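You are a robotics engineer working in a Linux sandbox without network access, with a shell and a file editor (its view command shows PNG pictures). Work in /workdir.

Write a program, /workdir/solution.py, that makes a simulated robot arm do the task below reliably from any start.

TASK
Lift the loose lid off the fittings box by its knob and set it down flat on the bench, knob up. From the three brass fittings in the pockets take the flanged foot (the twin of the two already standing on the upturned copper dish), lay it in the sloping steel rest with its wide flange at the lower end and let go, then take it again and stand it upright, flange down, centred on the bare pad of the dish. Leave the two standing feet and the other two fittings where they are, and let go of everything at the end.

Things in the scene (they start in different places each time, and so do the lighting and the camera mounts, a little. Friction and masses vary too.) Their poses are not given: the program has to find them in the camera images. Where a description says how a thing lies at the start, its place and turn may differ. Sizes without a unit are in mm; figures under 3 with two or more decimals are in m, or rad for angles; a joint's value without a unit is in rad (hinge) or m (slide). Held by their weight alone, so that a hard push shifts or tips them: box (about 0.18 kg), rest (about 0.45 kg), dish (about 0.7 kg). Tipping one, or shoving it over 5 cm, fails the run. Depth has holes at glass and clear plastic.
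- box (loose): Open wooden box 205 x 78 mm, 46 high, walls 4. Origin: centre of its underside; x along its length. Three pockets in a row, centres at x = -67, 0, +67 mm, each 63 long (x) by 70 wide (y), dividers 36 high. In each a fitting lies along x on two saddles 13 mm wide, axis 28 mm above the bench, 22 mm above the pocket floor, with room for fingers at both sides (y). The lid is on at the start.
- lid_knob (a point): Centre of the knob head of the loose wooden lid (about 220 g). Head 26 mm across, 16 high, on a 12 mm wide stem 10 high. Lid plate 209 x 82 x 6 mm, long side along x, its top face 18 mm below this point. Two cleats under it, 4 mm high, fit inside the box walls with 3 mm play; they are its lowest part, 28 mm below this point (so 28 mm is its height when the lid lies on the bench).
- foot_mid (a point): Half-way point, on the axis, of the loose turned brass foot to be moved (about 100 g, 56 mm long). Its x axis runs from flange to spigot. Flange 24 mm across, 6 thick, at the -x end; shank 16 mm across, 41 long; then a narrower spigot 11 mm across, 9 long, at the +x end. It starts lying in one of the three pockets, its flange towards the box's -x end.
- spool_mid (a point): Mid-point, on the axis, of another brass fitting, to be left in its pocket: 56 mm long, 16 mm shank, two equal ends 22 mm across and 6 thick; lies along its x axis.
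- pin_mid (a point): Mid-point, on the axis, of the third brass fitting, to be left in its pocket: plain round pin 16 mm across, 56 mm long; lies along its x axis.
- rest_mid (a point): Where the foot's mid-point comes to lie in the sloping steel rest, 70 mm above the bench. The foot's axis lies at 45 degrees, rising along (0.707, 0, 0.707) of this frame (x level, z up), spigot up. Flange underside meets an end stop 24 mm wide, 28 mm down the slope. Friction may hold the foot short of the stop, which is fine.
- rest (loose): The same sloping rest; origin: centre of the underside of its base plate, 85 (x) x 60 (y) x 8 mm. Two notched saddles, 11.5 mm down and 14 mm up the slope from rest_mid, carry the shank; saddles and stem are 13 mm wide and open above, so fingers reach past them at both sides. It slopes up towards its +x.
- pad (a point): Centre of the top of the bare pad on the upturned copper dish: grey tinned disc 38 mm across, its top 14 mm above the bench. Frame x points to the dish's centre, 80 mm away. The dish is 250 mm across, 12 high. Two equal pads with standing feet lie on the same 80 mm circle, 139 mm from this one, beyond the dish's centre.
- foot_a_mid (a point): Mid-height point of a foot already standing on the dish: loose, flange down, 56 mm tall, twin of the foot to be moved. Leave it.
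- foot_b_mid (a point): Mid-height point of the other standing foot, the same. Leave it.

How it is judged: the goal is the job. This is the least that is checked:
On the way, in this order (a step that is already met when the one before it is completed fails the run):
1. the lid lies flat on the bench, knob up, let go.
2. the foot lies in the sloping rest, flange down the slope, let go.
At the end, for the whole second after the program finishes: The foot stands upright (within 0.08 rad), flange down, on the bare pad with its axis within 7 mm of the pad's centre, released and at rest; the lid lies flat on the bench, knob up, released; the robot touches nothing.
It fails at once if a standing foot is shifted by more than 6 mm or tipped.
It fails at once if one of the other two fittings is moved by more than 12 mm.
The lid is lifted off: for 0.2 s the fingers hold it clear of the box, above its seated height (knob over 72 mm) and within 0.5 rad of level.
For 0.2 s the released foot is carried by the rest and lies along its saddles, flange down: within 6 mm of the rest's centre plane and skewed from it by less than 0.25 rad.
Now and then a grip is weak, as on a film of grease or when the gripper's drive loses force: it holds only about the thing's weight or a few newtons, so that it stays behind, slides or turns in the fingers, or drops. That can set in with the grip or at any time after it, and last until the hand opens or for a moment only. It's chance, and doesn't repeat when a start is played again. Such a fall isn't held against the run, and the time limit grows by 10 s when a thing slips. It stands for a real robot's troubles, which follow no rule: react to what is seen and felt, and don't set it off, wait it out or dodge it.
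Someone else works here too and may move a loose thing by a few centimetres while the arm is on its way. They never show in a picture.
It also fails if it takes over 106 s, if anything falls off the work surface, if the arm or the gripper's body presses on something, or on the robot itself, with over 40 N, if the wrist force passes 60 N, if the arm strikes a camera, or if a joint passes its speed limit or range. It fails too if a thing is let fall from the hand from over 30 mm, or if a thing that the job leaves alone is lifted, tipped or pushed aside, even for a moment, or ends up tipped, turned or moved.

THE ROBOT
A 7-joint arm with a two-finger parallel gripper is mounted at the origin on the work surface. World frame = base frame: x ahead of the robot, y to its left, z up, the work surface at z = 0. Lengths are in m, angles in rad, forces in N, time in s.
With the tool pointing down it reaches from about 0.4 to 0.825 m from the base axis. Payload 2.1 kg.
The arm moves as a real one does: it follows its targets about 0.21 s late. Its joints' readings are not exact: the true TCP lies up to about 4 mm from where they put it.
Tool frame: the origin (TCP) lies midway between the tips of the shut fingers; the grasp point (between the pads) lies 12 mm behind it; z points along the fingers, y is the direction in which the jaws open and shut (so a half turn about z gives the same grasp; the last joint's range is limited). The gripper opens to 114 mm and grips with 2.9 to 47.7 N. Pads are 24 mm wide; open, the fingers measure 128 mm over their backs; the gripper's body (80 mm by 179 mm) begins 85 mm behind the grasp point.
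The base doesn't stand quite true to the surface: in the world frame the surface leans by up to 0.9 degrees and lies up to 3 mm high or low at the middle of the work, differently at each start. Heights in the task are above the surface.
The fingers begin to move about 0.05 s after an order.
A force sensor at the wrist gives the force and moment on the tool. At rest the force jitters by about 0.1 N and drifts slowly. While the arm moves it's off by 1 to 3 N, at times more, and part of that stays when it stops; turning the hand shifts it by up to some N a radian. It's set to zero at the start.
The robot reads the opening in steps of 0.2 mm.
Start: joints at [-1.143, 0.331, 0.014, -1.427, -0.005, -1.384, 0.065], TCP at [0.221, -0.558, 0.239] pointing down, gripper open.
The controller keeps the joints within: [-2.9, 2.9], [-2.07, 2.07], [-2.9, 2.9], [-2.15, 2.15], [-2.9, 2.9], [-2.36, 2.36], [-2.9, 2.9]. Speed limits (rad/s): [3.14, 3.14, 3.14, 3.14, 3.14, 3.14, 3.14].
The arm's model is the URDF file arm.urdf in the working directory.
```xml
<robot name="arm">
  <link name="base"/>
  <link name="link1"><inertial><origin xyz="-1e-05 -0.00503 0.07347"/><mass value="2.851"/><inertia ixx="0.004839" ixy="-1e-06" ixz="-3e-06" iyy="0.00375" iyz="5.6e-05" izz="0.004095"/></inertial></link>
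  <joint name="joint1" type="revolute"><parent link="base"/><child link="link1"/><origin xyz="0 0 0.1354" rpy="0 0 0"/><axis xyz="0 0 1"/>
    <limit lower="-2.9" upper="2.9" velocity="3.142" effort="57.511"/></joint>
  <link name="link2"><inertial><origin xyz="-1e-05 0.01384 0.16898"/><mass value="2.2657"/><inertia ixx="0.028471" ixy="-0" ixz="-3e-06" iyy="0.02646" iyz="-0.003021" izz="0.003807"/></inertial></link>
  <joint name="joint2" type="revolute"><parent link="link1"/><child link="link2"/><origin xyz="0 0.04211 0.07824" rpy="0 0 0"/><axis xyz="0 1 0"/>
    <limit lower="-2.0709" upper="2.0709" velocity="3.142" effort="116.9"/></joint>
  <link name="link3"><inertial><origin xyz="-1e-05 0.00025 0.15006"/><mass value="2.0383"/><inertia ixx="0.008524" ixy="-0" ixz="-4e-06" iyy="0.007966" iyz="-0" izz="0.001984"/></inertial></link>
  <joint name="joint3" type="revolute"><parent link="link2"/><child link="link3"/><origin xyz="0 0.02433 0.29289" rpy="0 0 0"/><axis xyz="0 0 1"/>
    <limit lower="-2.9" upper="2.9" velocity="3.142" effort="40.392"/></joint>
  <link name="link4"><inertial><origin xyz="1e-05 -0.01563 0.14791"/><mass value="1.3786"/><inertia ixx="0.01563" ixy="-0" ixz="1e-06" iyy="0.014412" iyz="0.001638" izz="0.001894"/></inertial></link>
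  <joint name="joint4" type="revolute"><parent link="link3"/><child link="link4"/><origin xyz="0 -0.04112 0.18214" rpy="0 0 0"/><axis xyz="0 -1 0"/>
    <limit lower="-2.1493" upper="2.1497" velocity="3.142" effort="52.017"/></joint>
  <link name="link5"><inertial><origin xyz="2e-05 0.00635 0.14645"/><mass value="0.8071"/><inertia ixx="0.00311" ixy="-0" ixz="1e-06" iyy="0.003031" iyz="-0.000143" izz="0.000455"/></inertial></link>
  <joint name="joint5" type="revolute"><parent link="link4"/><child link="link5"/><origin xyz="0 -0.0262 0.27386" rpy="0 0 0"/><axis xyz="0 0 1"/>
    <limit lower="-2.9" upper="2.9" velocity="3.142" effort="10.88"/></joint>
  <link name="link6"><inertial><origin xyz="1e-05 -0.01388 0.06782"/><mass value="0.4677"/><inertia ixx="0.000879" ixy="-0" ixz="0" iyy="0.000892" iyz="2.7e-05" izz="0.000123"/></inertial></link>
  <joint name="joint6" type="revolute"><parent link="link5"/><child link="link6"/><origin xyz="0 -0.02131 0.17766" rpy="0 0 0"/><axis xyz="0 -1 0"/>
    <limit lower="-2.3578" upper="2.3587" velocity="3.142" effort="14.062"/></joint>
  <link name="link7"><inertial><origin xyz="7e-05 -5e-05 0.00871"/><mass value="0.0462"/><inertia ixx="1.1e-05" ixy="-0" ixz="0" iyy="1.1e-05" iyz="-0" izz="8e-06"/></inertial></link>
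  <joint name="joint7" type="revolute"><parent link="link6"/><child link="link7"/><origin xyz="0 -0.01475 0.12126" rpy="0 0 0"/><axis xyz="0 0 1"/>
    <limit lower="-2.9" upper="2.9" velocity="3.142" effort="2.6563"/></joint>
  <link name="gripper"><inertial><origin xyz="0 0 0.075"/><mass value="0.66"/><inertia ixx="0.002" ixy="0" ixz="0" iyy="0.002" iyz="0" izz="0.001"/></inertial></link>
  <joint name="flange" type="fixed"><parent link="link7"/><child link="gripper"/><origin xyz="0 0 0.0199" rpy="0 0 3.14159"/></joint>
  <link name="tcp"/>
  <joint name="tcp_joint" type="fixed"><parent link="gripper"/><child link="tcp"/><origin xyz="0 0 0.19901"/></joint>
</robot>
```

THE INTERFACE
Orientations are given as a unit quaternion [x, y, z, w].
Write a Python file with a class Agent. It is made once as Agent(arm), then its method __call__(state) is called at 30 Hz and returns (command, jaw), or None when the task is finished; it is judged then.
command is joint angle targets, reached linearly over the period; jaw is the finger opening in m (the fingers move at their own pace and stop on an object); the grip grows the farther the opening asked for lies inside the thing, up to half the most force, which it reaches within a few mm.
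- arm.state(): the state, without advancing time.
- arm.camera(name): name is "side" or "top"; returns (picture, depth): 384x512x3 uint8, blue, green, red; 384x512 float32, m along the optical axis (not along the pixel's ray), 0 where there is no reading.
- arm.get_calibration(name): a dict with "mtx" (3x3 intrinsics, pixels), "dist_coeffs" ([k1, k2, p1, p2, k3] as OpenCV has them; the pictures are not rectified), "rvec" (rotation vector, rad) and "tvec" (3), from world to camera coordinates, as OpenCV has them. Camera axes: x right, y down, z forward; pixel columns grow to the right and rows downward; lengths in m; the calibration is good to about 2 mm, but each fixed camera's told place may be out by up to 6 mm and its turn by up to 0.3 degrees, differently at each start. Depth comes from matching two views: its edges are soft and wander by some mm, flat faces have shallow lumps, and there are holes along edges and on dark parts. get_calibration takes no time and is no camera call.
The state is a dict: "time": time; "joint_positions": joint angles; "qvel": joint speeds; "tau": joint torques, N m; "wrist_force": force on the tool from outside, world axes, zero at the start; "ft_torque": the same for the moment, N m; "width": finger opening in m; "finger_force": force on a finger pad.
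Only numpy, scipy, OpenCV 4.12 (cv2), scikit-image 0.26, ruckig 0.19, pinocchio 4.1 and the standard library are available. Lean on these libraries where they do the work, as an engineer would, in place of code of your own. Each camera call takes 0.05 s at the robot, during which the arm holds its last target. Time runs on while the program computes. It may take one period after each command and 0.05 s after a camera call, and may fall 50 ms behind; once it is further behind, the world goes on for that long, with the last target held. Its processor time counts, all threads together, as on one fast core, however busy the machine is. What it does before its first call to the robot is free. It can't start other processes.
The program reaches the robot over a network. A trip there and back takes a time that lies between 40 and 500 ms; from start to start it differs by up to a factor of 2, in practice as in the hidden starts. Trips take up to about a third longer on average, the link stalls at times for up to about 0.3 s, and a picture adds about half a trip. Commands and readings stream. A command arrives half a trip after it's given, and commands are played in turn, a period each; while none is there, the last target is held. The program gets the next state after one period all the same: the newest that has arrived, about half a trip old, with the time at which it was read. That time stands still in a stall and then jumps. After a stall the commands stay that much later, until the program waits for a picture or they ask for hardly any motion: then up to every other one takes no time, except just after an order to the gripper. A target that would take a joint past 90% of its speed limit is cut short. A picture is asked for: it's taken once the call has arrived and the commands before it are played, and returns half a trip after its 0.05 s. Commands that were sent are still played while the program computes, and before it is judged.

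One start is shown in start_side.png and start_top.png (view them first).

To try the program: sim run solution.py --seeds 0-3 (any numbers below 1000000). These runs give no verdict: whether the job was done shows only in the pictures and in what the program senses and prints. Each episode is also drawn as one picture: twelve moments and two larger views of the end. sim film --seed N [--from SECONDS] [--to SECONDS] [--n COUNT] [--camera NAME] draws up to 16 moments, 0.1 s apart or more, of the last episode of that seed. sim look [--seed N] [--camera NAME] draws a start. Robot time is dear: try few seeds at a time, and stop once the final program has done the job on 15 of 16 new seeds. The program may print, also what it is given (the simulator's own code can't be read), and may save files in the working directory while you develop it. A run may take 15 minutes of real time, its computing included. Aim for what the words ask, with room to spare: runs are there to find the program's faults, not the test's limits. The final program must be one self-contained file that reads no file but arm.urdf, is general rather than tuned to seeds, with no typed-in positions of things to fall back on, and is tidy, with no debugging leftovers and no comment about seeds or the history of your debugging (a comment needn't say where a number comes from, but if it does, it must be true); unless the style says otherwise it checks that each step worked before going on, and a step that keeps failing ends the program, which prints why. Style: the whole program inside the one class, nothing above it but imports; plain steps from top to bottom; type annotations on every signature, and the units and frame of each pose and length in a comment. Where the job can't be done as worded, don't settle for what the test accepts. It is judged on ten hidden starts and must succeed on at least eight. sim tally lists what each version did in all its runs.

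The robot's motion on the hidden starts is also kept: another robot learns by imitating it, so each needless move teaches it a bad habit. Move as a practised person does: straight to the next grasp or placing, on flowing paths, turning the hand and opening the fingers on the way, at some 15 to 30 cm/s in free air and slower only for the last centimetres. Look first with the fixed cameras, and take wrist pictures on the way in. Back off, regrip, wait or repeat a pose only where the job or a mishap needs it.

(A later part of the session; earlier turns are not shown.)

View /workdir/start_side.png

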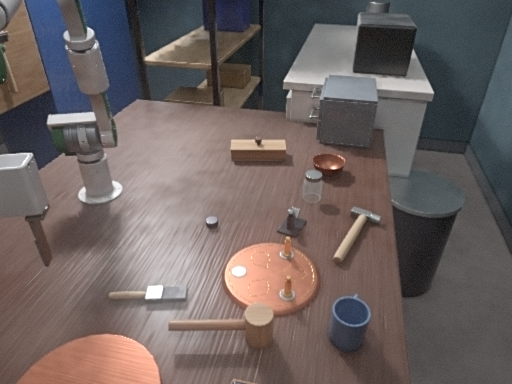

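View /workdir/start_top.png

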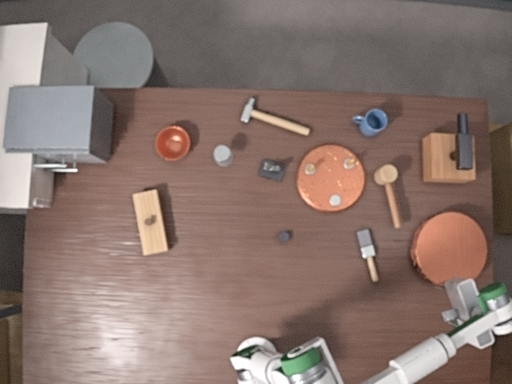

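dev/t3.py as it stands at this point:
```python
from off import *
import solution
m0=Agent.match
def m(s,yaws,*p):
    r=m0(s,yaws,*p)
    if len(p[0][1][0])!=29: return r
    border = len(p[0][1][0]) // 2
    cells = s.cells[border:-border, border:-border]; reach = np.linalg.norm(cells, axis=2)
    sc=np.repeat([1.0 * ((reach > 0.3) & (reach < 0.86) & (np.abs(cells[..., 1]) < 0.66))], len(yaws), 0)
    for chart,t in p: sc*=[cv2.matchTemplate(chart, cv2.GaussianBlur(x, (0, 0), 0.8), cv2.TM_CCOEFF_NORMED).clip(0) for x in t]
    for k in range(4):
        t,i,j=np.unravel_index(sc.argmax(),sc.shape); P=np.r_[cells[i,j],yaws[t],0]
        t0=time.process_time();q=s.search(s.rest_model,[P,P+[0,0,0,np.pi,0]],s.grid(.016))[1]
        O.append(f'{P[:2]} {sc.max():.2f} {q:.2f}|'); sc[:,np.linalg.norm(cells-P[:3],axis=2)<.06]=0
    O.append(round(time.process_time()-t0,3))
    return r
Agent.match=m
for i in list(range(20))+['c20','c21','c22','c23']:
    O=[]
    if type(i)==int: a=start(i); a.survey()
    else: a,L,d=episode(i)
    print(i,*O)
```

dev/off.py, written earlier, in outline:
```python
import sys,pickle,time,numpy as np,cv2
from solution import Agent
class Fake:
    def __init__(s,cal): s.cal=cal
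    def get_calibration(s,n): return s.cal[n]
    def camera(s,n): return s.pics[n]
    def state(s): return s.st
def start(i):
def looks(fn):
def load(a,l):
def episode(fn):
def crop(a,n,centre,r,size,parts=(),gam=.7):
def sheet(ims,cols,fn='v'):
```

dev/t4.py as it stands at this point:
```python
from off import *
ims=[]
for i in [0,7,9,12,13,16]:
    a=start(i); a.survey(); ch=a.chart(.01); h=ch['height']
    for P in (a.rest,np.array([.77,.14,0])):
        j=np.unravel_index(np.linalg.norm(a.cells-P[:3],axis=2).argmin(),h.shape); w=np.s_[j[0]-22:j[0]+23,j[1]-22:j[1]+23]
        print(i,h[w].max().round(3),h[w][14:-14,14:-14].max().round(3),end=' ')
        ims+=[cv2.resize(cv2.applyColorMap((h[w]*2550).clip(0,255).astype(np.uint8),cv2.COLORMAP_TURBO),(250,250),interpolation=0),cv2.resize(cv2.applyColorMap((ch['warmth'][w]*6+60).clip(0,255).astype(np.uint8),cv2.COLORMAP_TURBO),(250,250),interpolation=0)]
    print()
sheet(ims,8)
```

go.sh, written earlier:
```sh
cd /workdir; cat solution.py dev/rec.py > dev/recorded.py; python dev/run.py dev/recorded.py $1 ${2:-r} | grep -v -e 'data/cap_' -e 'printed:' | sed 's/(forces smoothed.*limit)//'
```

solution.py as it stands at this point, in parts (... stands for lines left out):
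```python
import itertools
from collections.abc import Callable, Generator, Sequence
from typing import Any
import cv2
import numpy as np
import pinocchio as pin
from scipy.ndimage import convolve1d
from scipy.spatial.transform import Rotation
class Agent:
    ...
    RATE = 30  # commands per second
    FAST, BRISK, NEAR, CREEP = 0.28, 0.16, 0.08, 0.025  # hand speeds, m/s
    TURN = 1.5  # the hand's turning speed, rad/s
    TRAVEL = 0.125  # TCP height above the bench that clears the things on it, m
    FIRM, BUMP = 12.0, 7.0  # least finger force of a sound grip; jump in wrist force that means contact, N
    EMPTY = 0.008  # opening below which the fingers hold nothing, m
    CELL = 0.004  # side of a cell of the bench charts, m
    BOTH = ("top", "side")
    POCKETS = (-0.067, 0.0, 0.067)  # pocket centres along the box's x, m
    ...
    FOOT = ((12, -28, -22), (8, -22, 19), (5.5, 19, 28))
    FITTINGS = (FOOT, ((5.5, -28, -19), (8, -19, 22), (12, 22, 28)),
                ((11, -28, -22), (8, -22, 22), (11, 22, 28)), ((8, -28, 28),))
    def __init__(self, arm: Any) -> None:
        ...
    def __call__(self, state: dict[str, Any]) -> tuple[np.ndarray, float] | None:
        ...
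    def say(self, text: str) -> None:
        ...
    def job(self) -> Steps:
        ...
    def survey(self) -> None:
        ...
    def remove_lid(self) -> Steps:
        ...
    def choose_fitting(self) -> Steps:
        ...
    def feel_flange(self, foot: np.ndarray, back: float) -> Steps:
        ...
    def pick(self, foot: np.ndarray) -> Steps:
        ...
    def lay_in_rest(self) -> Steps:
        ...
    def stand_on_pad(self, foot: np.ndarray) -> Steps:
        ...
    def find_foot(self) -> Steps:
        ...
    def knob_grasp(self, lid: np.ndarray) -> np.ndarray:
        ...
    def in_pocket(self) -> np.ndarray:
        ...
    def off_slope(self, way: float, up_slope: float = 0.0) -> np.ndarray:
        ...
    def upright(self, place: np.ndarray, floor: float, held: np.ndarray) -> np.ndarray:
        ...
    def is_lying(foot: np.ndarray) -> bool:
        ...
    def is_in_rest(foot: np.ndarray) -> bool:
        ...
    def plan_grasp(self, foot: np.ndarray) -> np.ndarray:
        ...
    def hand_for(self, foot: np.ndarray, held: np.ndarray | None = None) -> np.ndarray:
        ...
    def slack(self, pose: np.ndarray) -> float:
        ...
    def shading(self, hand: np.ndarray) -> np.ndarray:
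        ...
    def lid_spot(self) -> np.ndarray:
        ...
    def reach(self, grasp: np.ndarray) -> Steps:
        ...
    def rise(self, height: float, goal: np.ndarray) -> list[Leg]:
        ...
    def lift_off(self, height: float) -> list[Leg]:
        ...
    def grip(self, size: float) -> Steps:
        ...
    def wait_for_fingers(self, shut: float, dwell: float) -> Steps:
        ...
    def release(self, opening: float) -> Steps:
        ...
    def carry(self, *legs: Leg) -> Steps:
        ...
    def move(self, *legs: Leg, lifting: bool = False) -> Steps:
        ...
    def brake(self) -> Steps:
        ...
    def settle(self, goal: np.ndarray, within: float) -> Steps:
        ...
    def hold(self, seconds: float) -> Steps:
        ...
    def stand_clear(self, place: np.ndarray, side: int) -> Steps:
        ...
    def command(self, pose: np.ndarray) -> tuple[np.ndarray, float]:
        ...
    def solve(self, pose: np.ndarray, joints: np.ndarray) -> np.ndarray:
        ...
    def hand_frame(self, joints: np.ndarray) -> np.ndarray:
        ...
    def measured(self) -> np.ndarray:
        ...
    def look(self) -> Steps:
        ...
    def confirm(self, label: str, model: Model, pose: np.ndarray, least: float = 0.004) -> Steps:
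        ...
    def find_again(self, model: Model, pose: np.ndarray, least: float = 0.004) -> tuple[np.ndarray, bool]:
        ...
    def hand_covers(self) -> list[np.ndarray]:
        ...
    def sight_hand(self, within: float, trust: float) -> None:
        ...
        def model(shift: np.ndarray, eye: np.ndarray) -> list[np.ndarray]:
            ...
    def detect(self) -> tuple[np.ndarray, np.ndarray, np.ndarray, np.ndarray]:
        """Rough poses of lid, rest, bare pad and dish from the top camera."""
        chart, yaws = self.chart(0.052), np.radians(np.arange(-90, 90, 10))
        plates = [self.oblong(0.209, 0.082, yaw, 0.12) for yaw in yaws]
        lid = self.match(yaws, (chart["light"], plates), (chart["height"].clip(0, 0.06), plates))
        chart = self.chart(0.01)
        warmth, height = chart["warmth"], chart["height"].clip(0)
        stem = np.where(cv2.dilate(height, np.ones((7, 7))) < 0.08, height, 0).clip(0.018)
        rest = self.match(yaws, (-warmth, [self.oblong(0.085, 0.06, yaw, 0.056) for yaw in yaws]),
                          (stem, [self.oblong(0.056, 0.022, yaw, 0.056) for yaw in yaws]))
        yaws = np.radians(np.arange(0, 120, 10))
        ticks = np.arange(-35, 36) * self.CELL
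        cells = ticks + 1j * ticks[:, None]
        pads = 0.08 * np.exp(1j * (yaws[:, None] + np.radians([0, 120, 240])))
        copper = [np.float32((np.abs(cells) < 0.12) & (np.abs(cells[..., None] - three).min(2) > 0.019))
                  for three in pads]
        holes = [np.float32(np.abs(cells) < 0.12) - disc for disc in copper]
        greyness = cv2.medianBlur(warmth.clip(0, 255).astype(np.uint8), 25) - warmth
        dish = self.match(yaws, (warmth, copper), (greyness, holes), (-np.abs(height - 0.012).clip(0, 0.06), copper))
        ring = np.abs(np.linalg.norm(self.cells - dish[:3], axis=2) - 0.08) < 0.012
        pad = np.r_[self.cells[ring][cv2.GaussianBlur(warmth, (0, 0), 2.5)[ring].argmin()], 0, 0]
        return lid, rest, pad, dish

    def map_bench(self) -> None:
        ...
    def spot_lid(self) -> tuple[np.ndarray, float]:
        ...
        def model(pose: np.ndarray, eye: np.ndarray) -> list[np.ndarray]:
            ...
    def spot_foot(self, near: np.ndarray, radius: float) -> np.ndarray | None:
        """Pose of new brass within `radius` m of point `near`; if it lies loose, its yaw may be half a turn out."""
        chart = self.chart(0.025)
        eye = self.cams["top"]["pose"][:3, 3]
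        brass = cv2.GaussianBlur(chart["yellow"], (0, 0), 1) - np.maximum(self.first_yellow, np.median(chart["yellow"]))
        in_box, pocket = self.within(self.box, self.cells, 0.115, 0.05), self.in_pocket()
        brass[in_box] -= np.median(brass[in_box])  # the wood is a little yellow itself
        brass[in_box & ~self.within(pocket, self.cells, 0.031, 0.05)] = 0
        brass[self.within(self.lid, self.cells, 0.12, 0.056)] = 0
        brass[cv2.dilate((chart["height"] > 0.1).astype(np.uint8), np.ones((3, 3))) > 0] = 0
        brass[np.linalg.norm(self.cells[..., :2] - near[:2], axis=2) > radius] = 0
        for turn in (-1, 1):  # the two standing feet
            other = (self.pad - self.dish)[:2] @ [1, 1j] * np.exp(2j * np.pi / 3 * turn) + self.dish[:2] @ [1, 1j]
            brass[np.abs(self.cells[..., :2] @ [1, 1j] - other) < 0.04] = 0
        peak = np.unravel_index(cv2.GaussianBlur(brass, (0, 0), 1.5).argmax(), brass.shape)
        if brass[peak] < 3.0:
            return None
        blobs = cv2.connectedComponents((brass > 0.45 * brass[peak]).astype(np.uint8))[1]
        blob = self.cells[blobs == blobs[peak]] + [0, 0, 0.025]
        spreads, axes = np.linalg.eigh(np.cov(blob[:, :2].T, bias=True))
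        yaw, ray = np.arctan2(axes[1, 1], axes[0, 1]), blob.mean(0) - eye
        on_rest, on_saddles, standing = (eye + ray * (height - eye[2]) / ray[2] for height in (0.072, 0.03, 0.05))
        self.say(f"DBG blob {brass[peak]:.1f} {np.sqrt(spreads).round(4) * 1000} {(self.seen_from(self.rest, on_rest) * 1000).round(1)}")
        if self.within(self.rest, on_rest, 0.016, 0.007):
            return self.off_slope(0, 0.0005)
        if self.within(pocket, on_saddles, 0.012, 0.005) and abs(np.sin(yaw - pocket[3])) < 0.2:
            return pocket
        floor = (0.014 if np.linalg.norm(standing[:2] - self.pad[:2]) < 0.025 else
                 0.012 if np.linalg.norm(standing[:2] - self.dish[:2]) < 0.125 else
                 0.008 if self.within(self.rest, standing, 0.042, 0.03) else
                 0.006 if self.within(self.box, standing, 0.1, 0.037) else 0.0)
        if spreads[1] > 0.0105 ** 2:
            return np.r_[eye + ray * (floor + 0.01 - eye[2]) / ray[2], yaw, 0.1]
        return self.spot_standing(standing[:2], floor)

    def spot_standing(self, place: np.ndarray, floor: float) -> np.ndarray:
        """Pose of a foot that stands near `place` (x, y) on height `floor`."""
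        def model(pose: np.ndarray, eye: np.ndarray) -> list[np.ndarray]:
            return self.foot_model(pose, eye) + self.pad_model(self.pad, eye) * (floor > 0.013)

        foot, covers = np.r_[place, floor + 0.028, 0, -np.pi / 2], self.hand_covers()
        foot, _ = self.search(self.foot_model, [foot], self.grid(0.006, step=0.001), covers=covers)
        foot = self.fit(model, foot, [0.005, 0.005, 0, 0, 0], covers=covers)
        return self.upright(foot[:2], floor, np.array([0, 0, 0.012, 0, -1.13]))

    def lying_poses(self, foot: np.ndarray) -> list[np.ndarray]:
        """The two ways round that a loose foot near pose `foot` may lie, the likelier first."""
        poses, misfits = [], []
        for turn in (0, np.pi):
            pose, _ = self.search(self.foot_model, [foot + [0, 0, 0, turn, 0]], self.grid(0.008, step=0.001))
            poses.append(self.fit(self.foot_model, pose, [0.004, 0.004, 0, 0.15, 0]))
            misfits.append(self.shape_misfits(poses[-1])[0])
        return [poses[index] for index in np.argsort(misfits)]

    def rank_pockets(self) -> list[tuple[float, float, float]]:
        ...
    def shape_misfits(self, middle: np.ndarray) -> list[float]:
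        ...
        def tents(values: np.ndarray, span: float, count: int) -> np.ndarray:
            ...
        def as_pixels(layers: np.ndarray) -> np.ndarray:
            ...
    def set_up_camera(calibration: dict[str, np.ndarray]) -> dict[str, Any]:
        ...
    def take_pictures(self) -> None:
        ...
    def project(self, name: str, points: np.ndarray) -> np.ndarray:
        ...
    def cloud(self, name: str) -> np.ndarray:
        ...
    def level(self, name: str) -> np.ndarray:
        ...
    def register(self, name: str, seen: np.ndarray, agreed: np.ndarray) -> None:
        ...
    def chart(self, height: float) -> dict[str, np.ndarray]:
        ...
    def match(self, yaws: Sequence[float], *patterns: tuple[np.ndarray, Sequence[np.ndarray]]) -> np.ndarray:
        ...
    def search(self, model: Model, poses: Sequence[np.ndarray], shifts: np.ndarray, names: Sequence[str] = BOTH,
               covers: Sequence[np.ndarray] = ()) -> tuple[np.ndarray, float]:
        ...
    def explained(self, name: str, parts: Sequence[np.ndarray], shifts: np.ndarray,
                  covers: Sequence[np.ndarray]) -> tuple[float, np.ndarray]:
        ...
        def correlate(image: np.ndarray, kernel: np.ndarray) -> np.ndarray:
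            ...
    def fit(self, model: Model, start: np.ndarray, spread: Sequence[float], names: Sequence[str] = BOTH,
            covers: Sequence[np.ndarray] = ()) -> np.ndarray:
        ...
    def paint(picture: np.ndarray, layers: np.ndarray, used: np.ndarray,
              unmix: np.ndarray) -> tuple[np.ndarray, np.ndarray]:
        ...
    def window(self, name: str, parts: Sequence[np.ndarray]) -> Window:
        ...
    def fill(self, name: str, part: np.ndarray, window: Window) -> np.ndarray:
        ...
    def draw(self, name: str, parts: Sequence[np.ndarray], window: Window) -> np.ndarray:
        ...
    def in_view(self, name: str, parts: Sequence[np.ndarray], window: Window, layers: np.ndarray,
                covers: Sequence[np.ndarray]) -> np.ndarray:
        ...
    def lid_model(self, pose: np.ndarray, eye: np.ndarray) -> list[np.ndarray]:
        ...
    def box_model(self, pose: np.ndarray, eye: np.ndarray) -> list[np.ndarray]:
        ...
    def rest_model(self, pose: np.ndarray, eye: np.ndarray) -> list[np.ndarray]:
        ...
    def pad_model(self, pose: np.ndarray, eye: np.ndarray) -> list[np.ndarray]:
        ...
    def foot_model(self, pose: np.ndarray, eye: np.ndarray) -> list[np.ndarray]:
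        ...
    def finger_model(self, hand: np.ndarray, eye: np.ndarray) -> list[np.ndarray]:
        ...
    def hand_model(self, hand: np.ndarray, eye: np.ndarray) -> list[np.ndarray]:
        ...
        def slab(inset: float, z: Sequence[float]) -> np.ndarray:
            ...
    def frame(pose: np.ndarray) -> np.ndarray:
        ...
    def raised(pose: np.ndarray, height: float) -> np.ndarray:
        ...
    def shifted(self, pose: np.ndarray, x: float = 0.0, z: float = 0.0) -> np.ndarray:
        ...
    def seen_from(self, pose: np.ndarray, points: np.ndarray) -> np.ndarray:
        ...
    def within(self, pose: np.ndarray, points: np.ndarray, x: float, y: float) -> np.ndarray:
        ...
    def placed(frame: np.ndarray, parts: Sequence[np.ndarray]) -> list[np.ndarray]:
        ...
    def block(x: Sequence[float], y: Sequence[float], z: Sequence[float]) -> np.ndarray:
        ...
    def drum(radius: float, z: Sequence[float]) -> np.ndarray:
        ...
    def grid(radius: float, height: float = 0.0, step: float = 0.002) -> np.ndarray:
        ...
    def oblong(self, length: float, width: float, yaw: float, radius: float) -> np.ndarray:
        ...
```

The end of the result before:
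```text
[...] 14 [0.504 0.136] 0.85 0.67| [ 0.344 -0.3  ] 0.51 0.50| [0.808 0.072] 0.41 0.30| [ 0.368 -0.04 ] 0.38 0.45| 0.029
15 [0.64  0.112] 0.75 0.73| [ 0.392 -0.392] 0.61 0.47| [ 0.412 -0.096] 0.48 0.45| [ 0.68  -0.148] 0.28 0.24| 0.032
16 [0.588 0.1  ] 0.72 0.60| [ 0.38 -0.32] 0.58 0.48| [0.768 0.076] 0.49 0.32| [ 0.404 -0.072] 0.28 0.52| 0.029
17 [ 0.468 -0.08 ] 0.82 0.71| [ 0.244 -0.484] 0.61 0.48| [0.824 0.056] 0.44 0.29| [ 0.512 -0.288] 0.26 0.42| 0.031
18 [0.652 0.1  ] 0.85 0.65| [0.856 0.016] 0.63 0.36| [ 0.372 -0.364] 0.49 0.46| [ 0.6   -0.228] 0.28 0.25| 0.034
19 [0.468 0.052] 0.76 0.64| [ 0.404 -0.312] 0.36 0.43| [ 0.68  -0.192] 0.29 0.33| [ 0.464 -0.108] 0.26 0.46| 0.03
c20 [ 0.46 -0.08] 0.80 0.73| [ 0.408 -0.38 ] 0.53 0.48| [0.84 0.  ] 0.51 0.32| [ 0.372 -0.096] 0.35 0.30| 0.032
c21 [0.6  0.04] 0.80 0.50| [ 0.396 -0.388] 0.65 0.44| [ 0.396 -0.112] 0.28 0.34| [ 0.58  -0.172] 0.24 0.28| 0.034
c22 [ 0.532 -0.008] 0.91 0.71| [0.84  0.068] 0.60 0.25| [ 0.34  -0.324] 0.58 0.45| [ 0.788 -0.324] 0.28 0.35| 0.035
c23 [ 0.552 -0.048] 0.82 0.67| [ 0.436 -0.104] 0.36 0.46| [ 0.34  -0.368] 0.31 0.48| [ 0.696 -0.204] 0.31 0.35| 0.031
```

```bash
cd /workdir && export OMP_NUM_THREADS=1 && python - <<'E'
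s=open('solution.py').read()
s=s.replace('''        stem = np.where(cv2.dilate(height, np.ones((7, 7))) < 0.08, height, 0).clip(0.018)
''','''        stem = np.where(np.abs(cv2.dilate(height, np.ones((15, 15))) - 0.058) < 0.022, height, 0)
''')
open('solution.py','w').write(s)
E
python dev/t3.py
```

```text
0 [ 0.488 -0.092] 0.89 0.74| [ 0.572 -0.336] 0.21 0.28| [ 0.768 -0.384] 0.10 0.31| [ 0.564 -0.468] 0.09 0.23| 0.041
1 [0.644 0.084] 0.80 0.55| [ 0.556 -0.268] 0.23 0.26| [ 0.584 -0.628] 0.15 0.25| [0.8   0.088] 0.13 0.27| 0.032
2 [ 0.572 -0.072] 0.86 0.70| [ 0.744 -0.28 ] 0.16 0.28| [0.768 0.148] 0.09 0.28| [ 0.668 -0.54 ] 0.08 0.31| 0.033
3 [0.624 0.088] 0.84 0.67| [0.376 0.056] 0.34 0.11| [ 0.504 -0.216] 0.33 0.33| [ 0.376 -0.468] 0.28 0.12| 0.041
4 [ 0.644 -0.008] 0.80 0.61| [ 0.604 -0.252] 0.24 0.27| [0.788 0.156] 0.16 0.37| [ 0.604 -0.36 ] 0.14 0.44| 0.039
5 [0.584 0.016] 0.83 0.65| [ 0.552 -0.528] 0.12 0.30| [ 0.58  -0.464] 0.10 0.20| [0.792 0.164] 0.07 0.16| 0.033
6 [ 0.632 -0.072] 0.82 0.69| [ 0.552 -0.268] 0.22 0.32| [ 0.58  -0.372] 0.15 0.39| [0.824 0.176] 0.10 0.35| 0.032
7 [0.572 0.132] 0.73 0.58| [ 0.64  -0.224] 0.20 0.28| [ 0.644 -0.568] 0.13 0.40| [ 0.58  -0.344] 0.13 0.21| 0.036
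8 [ 0.576 -0.08 ] 0.84 0.79| [ 0.788 -0.336] 0.27 0.38| [0.444 0.404] 0.24 0.44| [0.58  0.416] 0.21 0.46| 0.03
9 [0.636 0.02 ] 0.69 0.47| [ 0.536 -0.116] 0.32 0.27| [ 0.78 -0.36] 0.25 0.26| [ 0.604 -0.584] 0.18 0.16| 0.02
10 [0.604 0.048] 0.78 0.64| [ 0.556 -0.116] 0.17 0.26| [ 0.776 -0.368] 0.15 0.32| [ 0.524 -0.22 ] 0.11 0.25| 0.034
11 [0.468 0.056] 0.83 0.50| [0.196 0.564] 0.26 0.07| [ 0.776 -0.364] 0.26 0.34| [0.436 0.396] 0.21 0.08| 0.029
12 [0.664 0.028] 0.74 0.69| [ 0.764 -0.216] 0.21 0.24| [0.728 0.216] 0.08 0.45| [0.74  0.156] 0.07 0.35| 0.03
13 [0.72  0.112] 0.80 0.48| [ 0.556 -0.144] 0.32 0.25| [ 0.612 -0.236] 0.17 0.24| [0.82  0.252] 0.08 0.30| 0.031
14 [0.504 0.132] 0.80 0.60| [ 0.648 -0.096] 0.27 0.27| [0.784 0.096] 0.09 0.19| [ 0.6   -0.616] 0.09 0.30| 0.017
15 [0.64  0.112] 0.77 0.64| [ 0.68  -0.148] 0.31 0.24| [0.244 0.632] 0.25 0.07| [0.248 0.556] 0.20 0.06| 0.031
16 [0.588 0.1  ] 0.71 0.65| [0.696 0.272] 0.37 0.25| [ 0.708 -0.272] 0.27 0.26| [ 0.436 -0.464] 0.16 0.06| 0.041
17 [ 0.468 -0.08 ] 0.77 0.78| [ 0.512 -0.284] 0.27 0.42| [0.7   0.352] 0.15 0.11| [0.744 0.288] 0.14 0.22| 0.033
18 [0.648 0.1  ] 0.80 0.64| [ 0.6   -0.228] 0.31 0.25| [ 0.78 -0.36] 0.24 0.27| [0.44  0.644] 0.10 0.25| 0.031
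19 [0.468 0.052] 0.74 0.64| [0.34  0.084] 0.43 0.06| [0.204 0.52 ] 0.42 0.05| [ 0.34  -0.412] 0.30 0.21| 0.039
c20 [ 0.46  -0.076] 0.81 0.73| [ 0.632 -0.168] 0.31 0.41| [ 0.772 -0.376] 0.23 0.31| [ 0.676 -0.296] 0.12 0.21| 0.039
c21 [0.6  0.04] 0.78 0.50| [0.192 0.492] 0.33 0.08| [ 0.66  -0.432] 0.26 0.21| [ 0.58  -0.172] 0.25 0.28| 0.037
c22 [ 0.532 -0.008] 0.84 0.71| [ 0.792 -0.308] 0.26 0.31| [0.704 0.396] 0.23 0.16| [ 0.204 -0.288] 0.18 0.11| 0.036
c23 [ 0.552 -0.048] 0.81 0.67| [0.784 0.244] 0.38 0.26| [ 0.704 -0.204] 0.30 0.34| [0.824 0.124] 0.15 0.17| 0.034
```

```bash
cd /workdir && export OMP_NUM_THREADS=1 && cat > dev/t4.py <<'E'
from off import *
H=[]
for i in range(20):
    a=start(i); a.survey(); h=a.chart(.01)['height']; H.append(h[a.within(a.rest,a.cells,.04,.03)].max())
print(np.array(H))
def up(a):
    return lambda p,e:a.foot_model(p,e)[:4]
for fn,ks in (('b0',(5,7)),('b1',(5,7)),('b2',(5,7)),('b3',(5,7)),('c20',(5,7,8,9)),('c22',(5,7)),('c23',(5,7))):
    a,L,d=episode(fn); a.lid=a.lid_spot(); a.pocket,a.way=0,0
    for k in (0,)+ks:
        if k: at(a,L,k)
        f=np.r_[a.pad[:2],.042,0,-np.pi/2]
        r=[a.search(up(a),[f],a.grid(.01,step=.001),n) for n in (['side'],['top'],a.BOTH)]
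        print(fn,k,[(round(float(s),2),((p-f)[:2]*1000).round().tolist()) for p,s in r], ((a.spot_standing(f[:2],.014)-f)[:2]*1000).round(1))
E
python dev/t4.py
```

```text
[0.052 0.052 0.052 0.046 0.06  0.047 0.047 0.046 0.051 0.06  0.056 0.045 0.057 0.05  0.048 0.046 0.047 0.047 0.054 0.042]
b0 0 [(0.34, [10.0, -10.0]), (0.59, [0.0, 7.0]), (0.42, [-3.0, 10.0])] [-2.2  9.1]
b0 5 [(0.34, [10.0, -10.0]), (0.59, [0.0, 7.0]), (0.42, [-3.0, 10.0])] [-2.2  9.1]
b0 7 [(0.26, [0.0, -6.0]), (0.68, [0.0, -3.0]), (0.42, [0.0, -4.0])] [ 0.1 -5.6]
b1 0 [(0.49, [8.0, -10.0]), (0.55, [-3.0, 7.0]), (0.36, [4.0, -10.0])] [-1.3 -0.2]
b1 5 [(0.49, [8.0, -10.0]), (0.55, [-3.0, 7.0]), (0.35, [4.0, -10.0])] [-1.3  0.1]
b1 7 [(0.42, [10.0, -10.0]), (0.55, [-3.0, 7.0]), (0.36, [-3.0, 7.0])] [-2.2  1.2]
b2 0 [(0.39, [7.0, -10.0]), (0.48, [-4.0, 10.0]), (0.36, [-4.0, 10.0])] [-0.4  5.1]
b2 5 [(0.37, [7.0, -10.0]), (0.51, [-4.0, 7.0]), (0.35, [-4.0, 7.0])] [ 0.2 -0.4]
b2 7 [(0.43, [2.0, -10.0]), (0.45, [3.0, -4.0]), (0.39, [1.0, -3.0])] [ 1.1 -1.8]
b3 0 [(0.27, [10.0, -10.0]), (0.57, [0.0, 6.0]), (0.36, [0.0, 7.0])] [-1.9  4.9]
b3 5 [(0.26, [10.0, -10.0]), (0.57, [0.0, 6.0]), (0.35, [0.0, 7.0])] [-2.1  3.6]
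b3 7 [(0.33, [4.0, -10.0]), (0.34, [-10.0, 3.0]), (0.29, [-5.0, 7.0])] [ 2.3 -6.7]
c20 0 [(0.32, [7.0, -10.0]), (0.52, [-3.0, 7.0]), (0.31, [-3.0, 7.0])] [-1.8  4. ]
c20 5 [(0.29, [7.0, -10.0]), (0.49, [-3.0, 6.0]), (0.29, [-3.0, 7.0])] [0.2 4.8]
c20 7 [(0.56, [3.0, -10.0]), (0.45, [-3.0, 10.0]), (0.38, [-2.0, 10.0])] [ 1.7 -3.3]
c20 8 [(0.5, [3.0, -10.0]), (0.46, [-3.0, 10.0]), (0.36, [-2.0, 10.0])] [ 1.2 -2.6]
c20 9 [(0.58, [3.0, -10.0]), (0.47, [-3.0, 10.0]), (0.38, [-2.0, 10.0])] [ 1.7 -3.2]
c22 0 [(0.3, [10.0, -10.0]), (0.57, [-3.0, 7.0]), (0.38, [-3.0, 7.0])] [-2.   5.4]
c22 5 [(0.3, [10.0, -10.0]), (0.57, [-3.0, 7.0]), (0.37, [-3.0, 7.0])] [-2.   5.3]
c22 7 [(0.58, [4.0, -10.0]), (0.5, [-6.0, 10.0]), (0.43, [-4.0, 10.0])] [ 0.8 -2.7]
c23 0 [(0.36, [6.0, -10.0]), (0.6, [-4.0, 7.0]), (0.33, [-4.0, 7.0])] [ 0.1 -0.3]
c23 5 [(0.31, [6.0, -10.0]), (0.58, [-4.0, 7.0]), (0.32, [-4.0, 7.0])] [ 0.  -0.2]
c23 7 [(0.75, [2.0, 0.0]), (0.42, [-7.0, 10.0]), (0.5, [0.0, 0.0])] [ 2.  -0.5]
```

```bash
cd /workdir && export OMP_NUM_THREADS=1 && cat > dev/t4.py <<'E'
from off import *
for fn,ks in (('b0',(5,7)),('b1',(5,7)),('b2',(5,7)),('b3',(5,7)),('c20',(5,7,8,9)),('c22',(5,7)),('c23',(5,7))):
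    a,L,d=episode(fn); a.lid=a.lid_spot(); a.pocket,a.way=0,0
    for k in (0,)+ks:
        if k: at(a,L,k)
        P=a.cloud('side').reshape(-1,3); m=(np.linalg.norm(P[:,:2]-a.pad[:2],axis=1)<.02)&(P[:,2]>.028)&(P[:,2]<.08)
        ch=a.chart(.04); near=np.linalg.norm(a.cells-a.pad[:3],axis=2)<.012
        y=cv2.GaussianBlur(ch['yellow'],(0,0),1)-np.maximum(a.first_yellow,np.median(ch['yellow']))
        print(fn,k,m.sum(),((P[m,:2].mean(0)-a.pad[:2])*1000).round(1) if m.any() else '',ch['height'][near].max().round(3),y[near].max().round(1),a.first_yellow[near].max().round(1),np.median(ch['yellow']).round(1))
E
python dev/t4.py
```

```text
b0 0 0  0.016 -1.4 -2.8 -1.3
b0 5 0  0.015 -1.4 -2.8 -1.3
b0 7 125 [ 0.  -4.3] 0.05 9.8 -2.8 -1.3
b1 0 0  0.018 -0.2 -1.7 -1.5
b1 5 0  0.019 -0.5 -1.7 -1.5
b1 7 0  0.02 -0.4 -1.7 -1.5
b2 0 0  0.02 -0.8 -3.0 -2.2
b2 5 0  0.019 -0.4 -3.0 -2.1
b2 7 75 [ 1.6 -0.9] 0.063 7.9 -3.0 -2.1
b3 0 0  0.019 -2.1 -3.4 -1.7
b3 5 0  0.014 -2.0 -3.4 -1.6
b3 7 76 [-1.6 -1.9] 0.044 7.2 -3.4 -1.7
c20 0 0  0.018 -3.5 -5.4 -2.0
c20 5 0  0.02 -3.1 -5.4 -2.0
c20 7 52 [ 4.8 -0.7] 0.047 2.1 -5.4 -2.0
c20 8 64 [ 3.3 -1.4] 0.043 2.4 -5.4 -2.0
c20 9 65 [ 5.  -0.8] 0.042 4.1 -5.4 -2.0
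c22 0 0  0.016 -2.0 -2.7 -2.3
c22 5 0  0.018 -1.9 -2.7 -2.3
c22 7 86 [-0.1 -2.3] 0.044 9.4 -2.7 -2.3
c23 0 0  0.019 -3.3 -5.0 -2.2
c23 5 0  0.017 -3.0 -5.0 -2.1
c23 7 71 [1.2 2.5] 0.042 5.5 -5.0 -2.1
```

```bash
cd /workdir && export OMP_NUM_THREADS=1 && cat > dev/t4.py <<'E'
from off import *
def col(a,c,z=.04):
    P=a.cloud('side').reshape(-1,3); m=(np.linalg.norm(P[:,:2]-c[:2],axis=1)<.025)&(P[:,2]>z)&(P[:,2]<.078)
    return m.sum(),np.median(P[m,:2],0)
def F(a,pad,p,sp=.005): 
    m=lambda q,e:a.foot_model(q,e)+a.pad_model(pad,e)
    return a.fit(m,np.r_[p,.042,0,-np.pi/2],[sp,sp,0,0,0])[:2]
R=[]
for i in range(20):
    a=start(i); a.survey()
    for turn in(-1,1):
        o=(a.pad - a.dish)[:2] @ [1, 1j] * np.exp(2j * np.pi / 3 * turn) + a.dish[:2] @ [1, 1j]
        pad=np.array([o.real,o.imag,0,0,0])
        m=lambda p,e:a.foot_model(np.r_[p[:2],.042,0,-np.pi/2],e)+a.pad_model(p,e)
        pad,_=a.search(m,[pad],a.grid(.012,step=.001)); pad=a.fit(m,pad,[.01,.01,0,0,0])
        n,p=col(a,pad); f=F(a,pad,p); R.append(np.r_[n/1000,p-pad[:2],f-pad[:2],F(a,pad,f)-pad[:2]]*1000)
R=np.array(R); print(R.min(0),R.max(0),R.mean(0),R.std(0),sep='\n')
ims=[]
for fn,ks in (('b0',(7,)),('b2',(7,)),('b3',(7,)),('c20',(7,8,9)),('c22',(7,)),('c23',(7,))):
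    a,L,d=episode(fn)
    for k in ks:
        at(a,L,k); n,p=col(a,a.pad); f=F(a,a.pad,p)
        print(fn,k,n,((p-a.pad[:2])*1000).round(1),((f-a.pad[:2])*1000).round(1),[((F(a,a.pad,a.pad[:2]+[0,y])-a.pad[:2])*1000).round(1) for y in(-.006,-.003,0,.003)])
        f=np.r_[f,.042,0,-np.pi/2]
        ims+= [crop(a,'side',f,22,400),crop(a,'side',f,22,400,a.foot_model(f,eye(a,'side'))+a.pad_model(a.pad,0))]
sheet(ims,4)
E
python dev/t4.py
```

View /workdir/pics/v.png

```text
[17.    -4.964 -3.078 -1.289 -1.992 -1.243 -2.022]
[90.     3.378  3.036  1.412  0.803  1.434  0.714]
[45.5   -0.487 -0.302 -0.238 -0.437 -0.239 -0.455]
[16.169  2.034  1.712  0.484  0.589  0.472  0.554]
b0 7 83 [ 1.5 -5.8] [ 0.1 -5.2] [array([ 0.2, -5.6]), array([ 0.1, -5.2]), array([ 0.1, -5.2]), array([ 0.1, -5.2])]
b2 7 40 [ 3. -2.] [ 1.1 -1.8] [array([ 1.1, -1.9]), array([ 1.1, -1.9]), array([ 1.1, -1.7]), array([ 1.1, -1.7])]
b3 7 42 [-1.  -4.8] [ 1.3 -4.4] [array([ 1.5, -4.6]), array([ 1.2, -3.8]), array([ 1.2, -3.8]), array([ 1.1, -3.8])]
c20 7 27 [ 5.1 -2.6] [ 1.8 -3.4] [array([ 2. , -5.1]), array([ 1.7, -3.4]), array([ 1.7, -3.3]), array([ 1.7, -3.3])]
c20 8 40 [ 3.7 -1.6] [ 1.2 -2.6] [array([ 1.3, -2.8]), array([ 1.2, -2.6]), array([ 1.2, -2.6]), array([ 1.2, -2.5])]
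c20 9 33 [ 5.3 -1.5] [ 1.8 -3.3] [array([ 2. , -4.9]), array([ 1.7, -3.4]), array([ 1.7, -3.3]), array([ 1.7, -3.2])]
c22 7 54 [ 1.1 -4. ] [ 1.4 -4.4] [array([ 1.7, -5. ]), array([ 1.5, -4.4]), array([ 1.4, -4.3]), array([ 1. , -3.3])]
c23 7 45 [0.7 1.7] [ 1.9 -0.2] [array([ 2.4, -2.2]), array([ 2.1, -0.9]), array([ 2. , -0.5]), array([ 2. , -0.2])]
```

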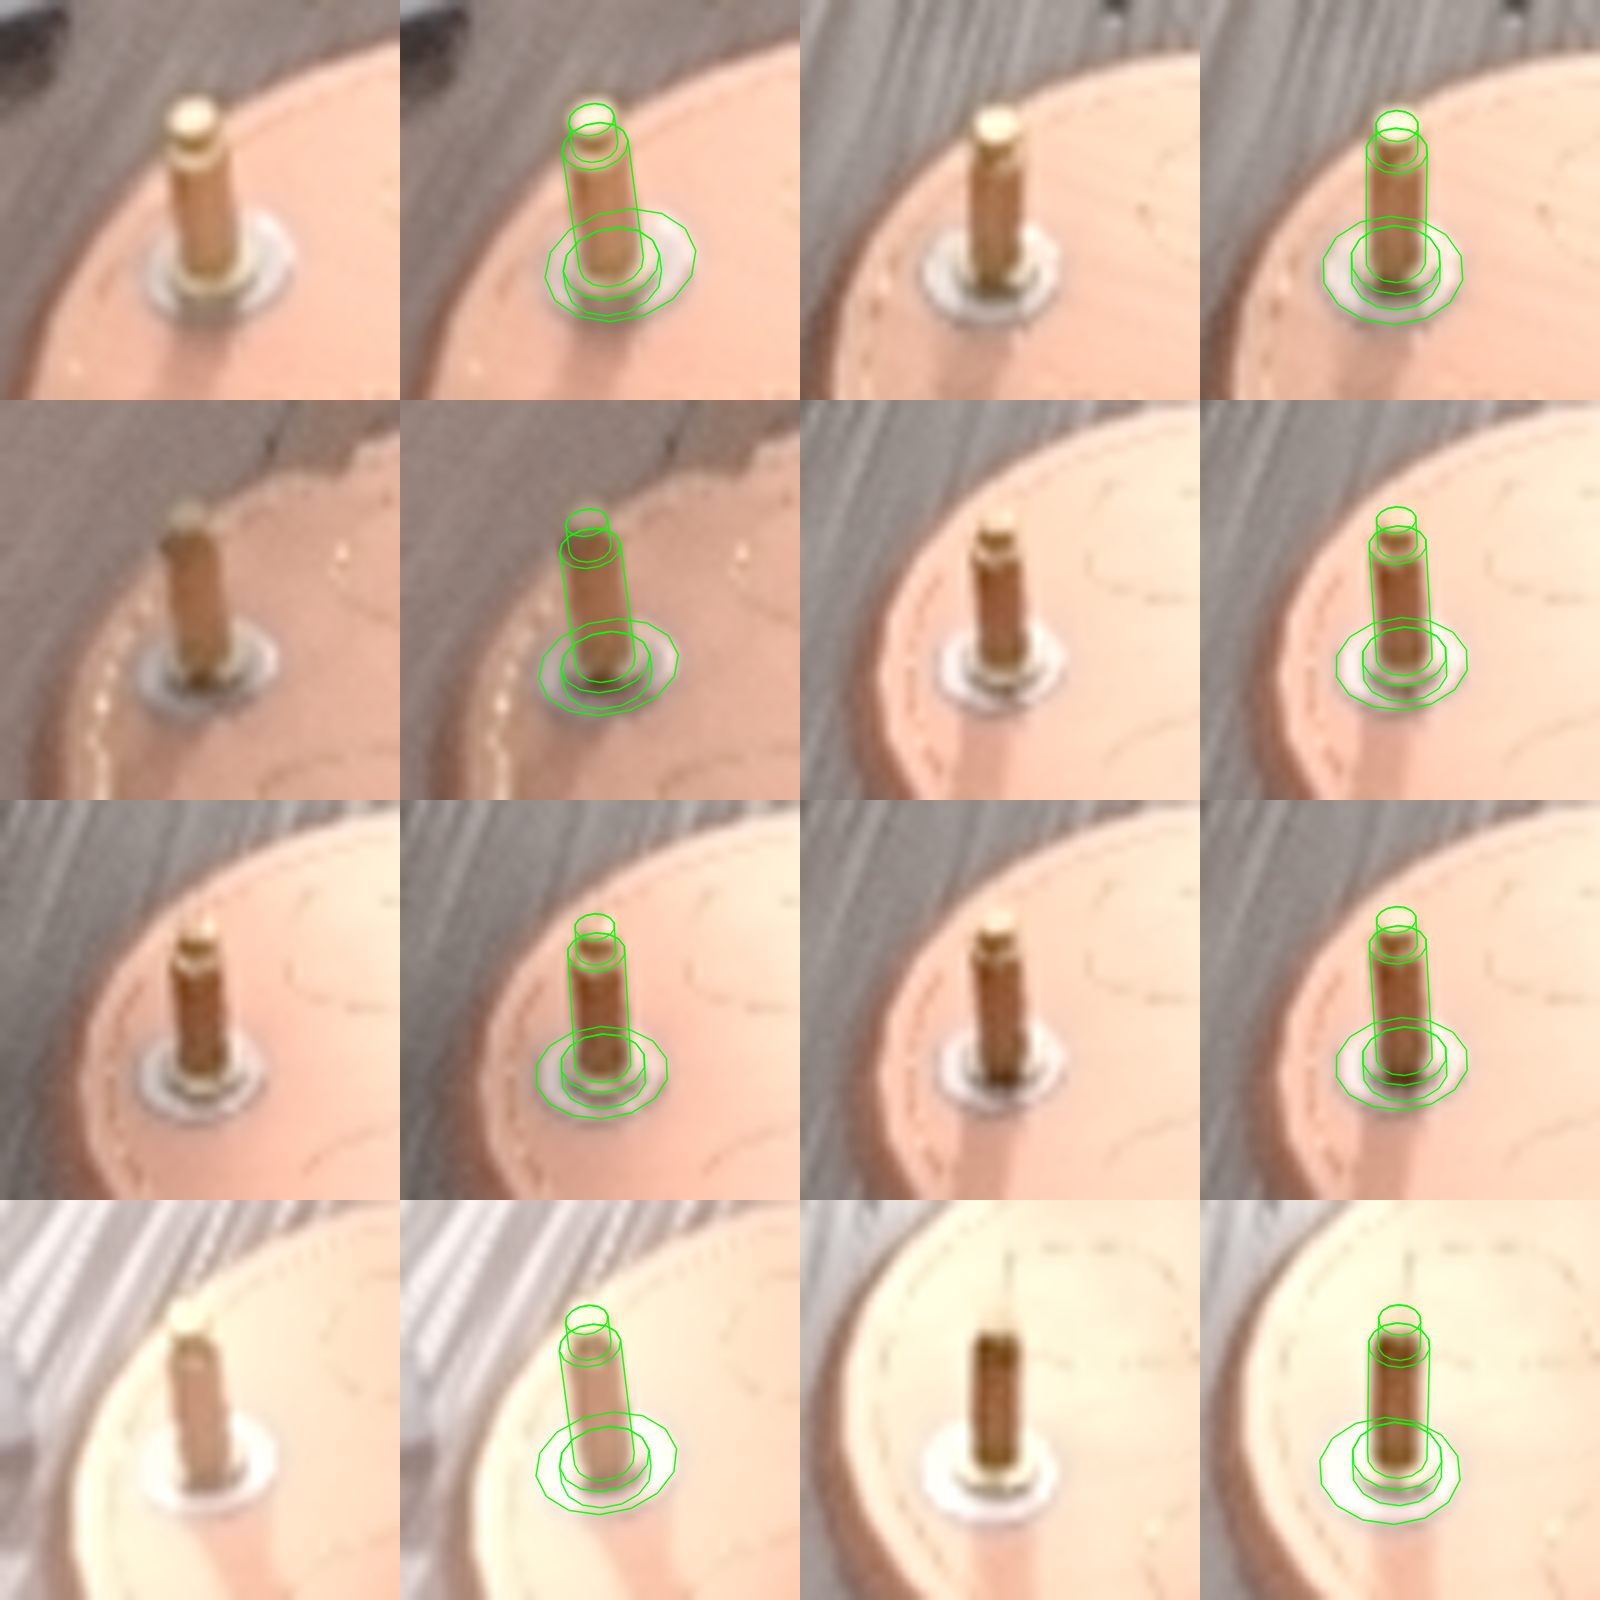

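```bash
cd /workdir && export OMP_NUM_THREADS=1 && python - <<'E'
s=open('solution.py').read()
a=s.index('    def spot_standing'); b=s.index('    def lying_poses')
s=s[:a]+'''    def spot_standing(self, place: np.ndarray, floor: float) -> np.ndarray | None:
        """Pose of a foot that stands near `place` (x, y) on height `floor`, if the side camera's depth shows one."""
        def model(pose: np.ndarray, eye: np.ndarray) -> list[np.ndarray]:
            return self.foot_model(pose, eye) + self.pad_model(self.pad, eye) * (floor > 0.013)

        points = self.cloud("side").reshape(-1, 3) - [*place, floor]
        shank = points[(np.linalg.norm(points[:, :2], axis=1) < 0.025) & (np.abs(points[:, 2] - 0.044) < 0.019)]
        if len(shank) < 8:
            return None
        foot = np.r_[place + np.median(shank[:, :2], 0), floor + 0.028, 0, -np.pi / 2]
        foot = self.fit(model, foot, [0.005, 0.005, 0, 0, 0], covers=self.hand_covers())
        self.say(f"DBG standing {len(shank)} {((foot - self.pad)[:2] * 1000).round(1)}")
        return self.upright(foot[:2], floor, np.array([0, 0, 0.012, 0, -1.13]))

'''+s[b:]
s=s.replace('''        chart = self.chart(0.025)
        eye = self.cams["top"]["pose"][:3, 3]
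        brass''','''        if (on_pad := self.spot_standing(self.pad[:2], 0.014)) is not None:
            return on_pad
        chart, eye = self.chart(0.025), self.cams["top"]["pose"][:3, 3]
        brass''')
s=s.replace('''        if spreads[1] > 0.0105 ** 2:
            return np.r_[eye + ray * (floor + 0.01 - eye[2]) / ray[2], yaw, 0.1]
        return self.spot_standing(standing[:2], floor)
''','''        if spreads[1] < 0.0105 ** 2 and (upright := self.spot_standing(standing[:2], floor)) is not None:
            return upright
        return np.r_[eye + ray * (floor + 0.01 - eye[2]) / ray[2], yaw, 0.1]
''').replace("brass[peak] < 3.0","brass[peak] < 2.5")
open('solution.py','w').write(s)
E
bash dev/go.sh 21,24-28 c
```

```text
seed 21: ran (32.8 s, 1.41 s of it while the program computed)
  peaks : {'wrist_N': 2.82, 'joint_speed': 0.61}
      5.4 s  DBG hand [2.8 2.9 1.4] 0.58
     10.1 s  the lid lies on the bench
     11.0 s  DBG hand [1.1 1.3 0.5] 0.58
     11.0 s  DBG pockets [(-10.94, 0.0, 0), (-10.56, -0.067, 0), (-10.4, 0.0, 3)]
     15.9 s  the foot is in the pocket at +0 mm (felt)
     20.1 s  DBG hand [-0.1 -0.  -0.3] 0.52
     22.7 s  DBG hand [ 0.2 -1.1  0.8] 0.53
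     22.7 s  DBG blob 4.0 [ 5.3 11.1] [-1.9 -1.1 72. ]
     22.7 s  the foot lies in the rest
     27.7 s  DBG hand [ 0.5  0.  -3.2] 0.61
     31.3 s  DBG standing 38 [-0.1  1.6]
     31.3 s  the foot stands 1.6 mm from the pad's centre
seed 24: ran (34.59 s, 1.48 s of it while the program computed)
  peaks : {'wrist_N': 3.28, 'joint_speed': 0.65}; upsets: ['rest was moved 35 mm at 3.3 s']
      5.5 s  DBG hand [-3.2  4.3 -3.2] 0.53
     10.1 s  the lid lies on the bench
     11.1 s  DBG hand [-0.   1.1  0.1] 0.52
     11.1 s  DBG pockets [(-11.65, -0.067, 0), (-11.5, 0.067, 3), (-11.28, -0.067, 3)]
     16.0 s  the foot is in the pocket at -67 mm (felt)
     20.4 s  DBG hand [ 0.4 -3.1 -0.6] 0.53
     20.4 s  the rest has moved by 35 mm
     23.6 s  DBG hand [0.4 1.2 1.3] 0.57
     23.6 s  DBG blob 5.5 [ 6.  11.7] [-5.6 -0.3 72. ]
     23.6 s  the foot lies in the rest
     29.3 s  DBG hand [ 0.6  1.7 -1.6] 0.70
     33.1 s  DBG standing 73 [ 2. -4.]
     33.1 s  the foot stands 4.5 mm from the pad's centre
seed 25: ran (29.94 s, 1.37 s of it while the program computed)
  peaks : {'wrist_N': 3.67, 'joint_speed': 0.55}
      5.5 s  DBG hand [-0.3  7.4  1.1] 0.37
     10.1 s  the lid lies on the bench
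     10.8 s  DBG hand [ 0.6  0.6 -0.2] 0.53
     10.8 s  DBG pockets [(-12.48, -0.067, 0), (-11.79, 0.067, 0), (-11.71, -0.067, 3)]
     13.2 s  the foot is in the pocket at -67 mm (seen)
     17.9 s  DBG hand [-0.5 -2.9 -0.4] 0.74
     20.3 s  DBG hand [-0.  -1.2 -0.2] 0.73
     20.3 s  DBG blob 6.6 [ 6.  10.4] [-10.  -1.  72.]
     20.3 s  the foot lies in the rest
     25.2 s  DBG hand [ 0.7 -0.4 -0.5] 0.83
     28.5 s  DBG standing 46 [0.5 0.3]
     28.5 s  the foot stands 0.6 mm from the pad's centre
seed 26: ran (32.92 s, 1.32 s of it while the program computed)
  peaks : {'wrist_N': 3.29, 'joint_speed': 0.6}
      5.4 s  DBG hand [-3.6  3.7  1.6] 0.52
     10.0 s  the lid lies on the bench
     10.9 s  DBG hand [ 0.8 -0.1  1.3] 0.58
     10.9 s  DBG pockets [(-11.87, -0.067, 0), (-11.77, 0.067, 0), (-11.43, 0.0, 0)]
     15.6 s  the foot is in the pocket at -67 mm (felt)
     19.9 s  DBG hand [-0.1 -1.7  0.1] 0.48
     22.6 s  DBG hand [ 1.2 -1.3  1.1] 0.46
     22.6 s  DBG blob 4.6 [ 5.7 10.7] [-8.2 -1.1 72. ]
     22.6 s  the foot lies in the rest
     27.8 s  DBG hand [-1.5  2.2 -2.1] 0.58
     31.5 s  DBG standing 54 [ 1.7 -2.1]
     31.5 s  the foot stands 2.7 mm from the pad's centre
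seed 27: ran (31.84 s, 1.33 s of it while the program computed)
  peaks : {'wrist_N': 3.63, 'joint_speed': 0.6}; upsets: ['rest was moved 32 mm at 3.3 s']
      5.2 s  DBG hand [0.8 3.1 2.4] 0.54
     10.0 s  the lid lies on the bench
     10.9 s  DBG hand [ 0.4  1.3 -0.4] 0.48
     10.9 s  DBG pockets [(-10.75, -0.067, 0), (-10.18, 0.067, 0), (-10.11, 0.067, 3)]
     13.5 s  the foot is in the pocket at -67 mm (seen)
     18.3 s  DBG hand [-1.4  0.5 -0.3] 0.51
     18.3 s  the rest has moved by 33 mm
     21.1 s  DBG hand [ 0.4 -1.   0.1] 0.54
     21.1 s  DBG blob 9.5 [ 6.2 12.2] [-6.2 -1.  72. ]
     21.1 s  the foot lies in the rest
     26.6 s  DBG hand [ 1.8 -0.7  1.5] 0.58
     30.4 s  DBG standing 47 [ 0.5 -3.3]
     30.4 s  the foot stands 3.4 mm from the pad's centre
seed 28: ran (30.76 s, 1.29 s of it while the program computed)
  peaks : {'wrist_N': 3.44, 'joint_speed': 0.58}
      5.2 s  DBG hand [-1.7  4.6  4.5] 0.52
      9.5 s  the lid lies on the bench
     10.2 s  DBG hand [0.3 0.4 0.4] 0.49
     10.2 s  DBG pockets [(-10.91, 0.0, 0), (-10.58, 0.067, 0), (-10.23, -0.067, 0)]
     14.7 s  the foot is in the pocket at +0 mm (felt)
     18.6 s  DBG hand [-1.   0.4 -0.3] 0.52
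     21.0 s  DBG hand [ 0.7 -0.3  0.4] 0.50
     21.0 s  DBG blob 9.7 [ 6.7 10.2] [-8.2 -2.6 72. ]
     21.0 s  the foot lies in the rest
     26.0 s  DBG hand [ 2.2  1.5 -1.3] 0.54
     29.3 s  DBG standing 26 [ 1.6 -2.3]
     29.3 s  the foot stands 2.8 mm from the pad's centre
seed 21 drawn, picture: /workdir/pics/film_41_21.png
seed 24 drawn, picture: /workdir/pics/film_41_24.png
seed 25 drawn, picture: /workdir/pics/film_41_25.png
seed 26 drawn, picture: /workdir/pics/film_41_26.png
seed 27 drawn, picture: /workdir/pics/film_41_27.png
seed 28 drawn, picture: /workdir/pics/film_41_28.png
6 run
```

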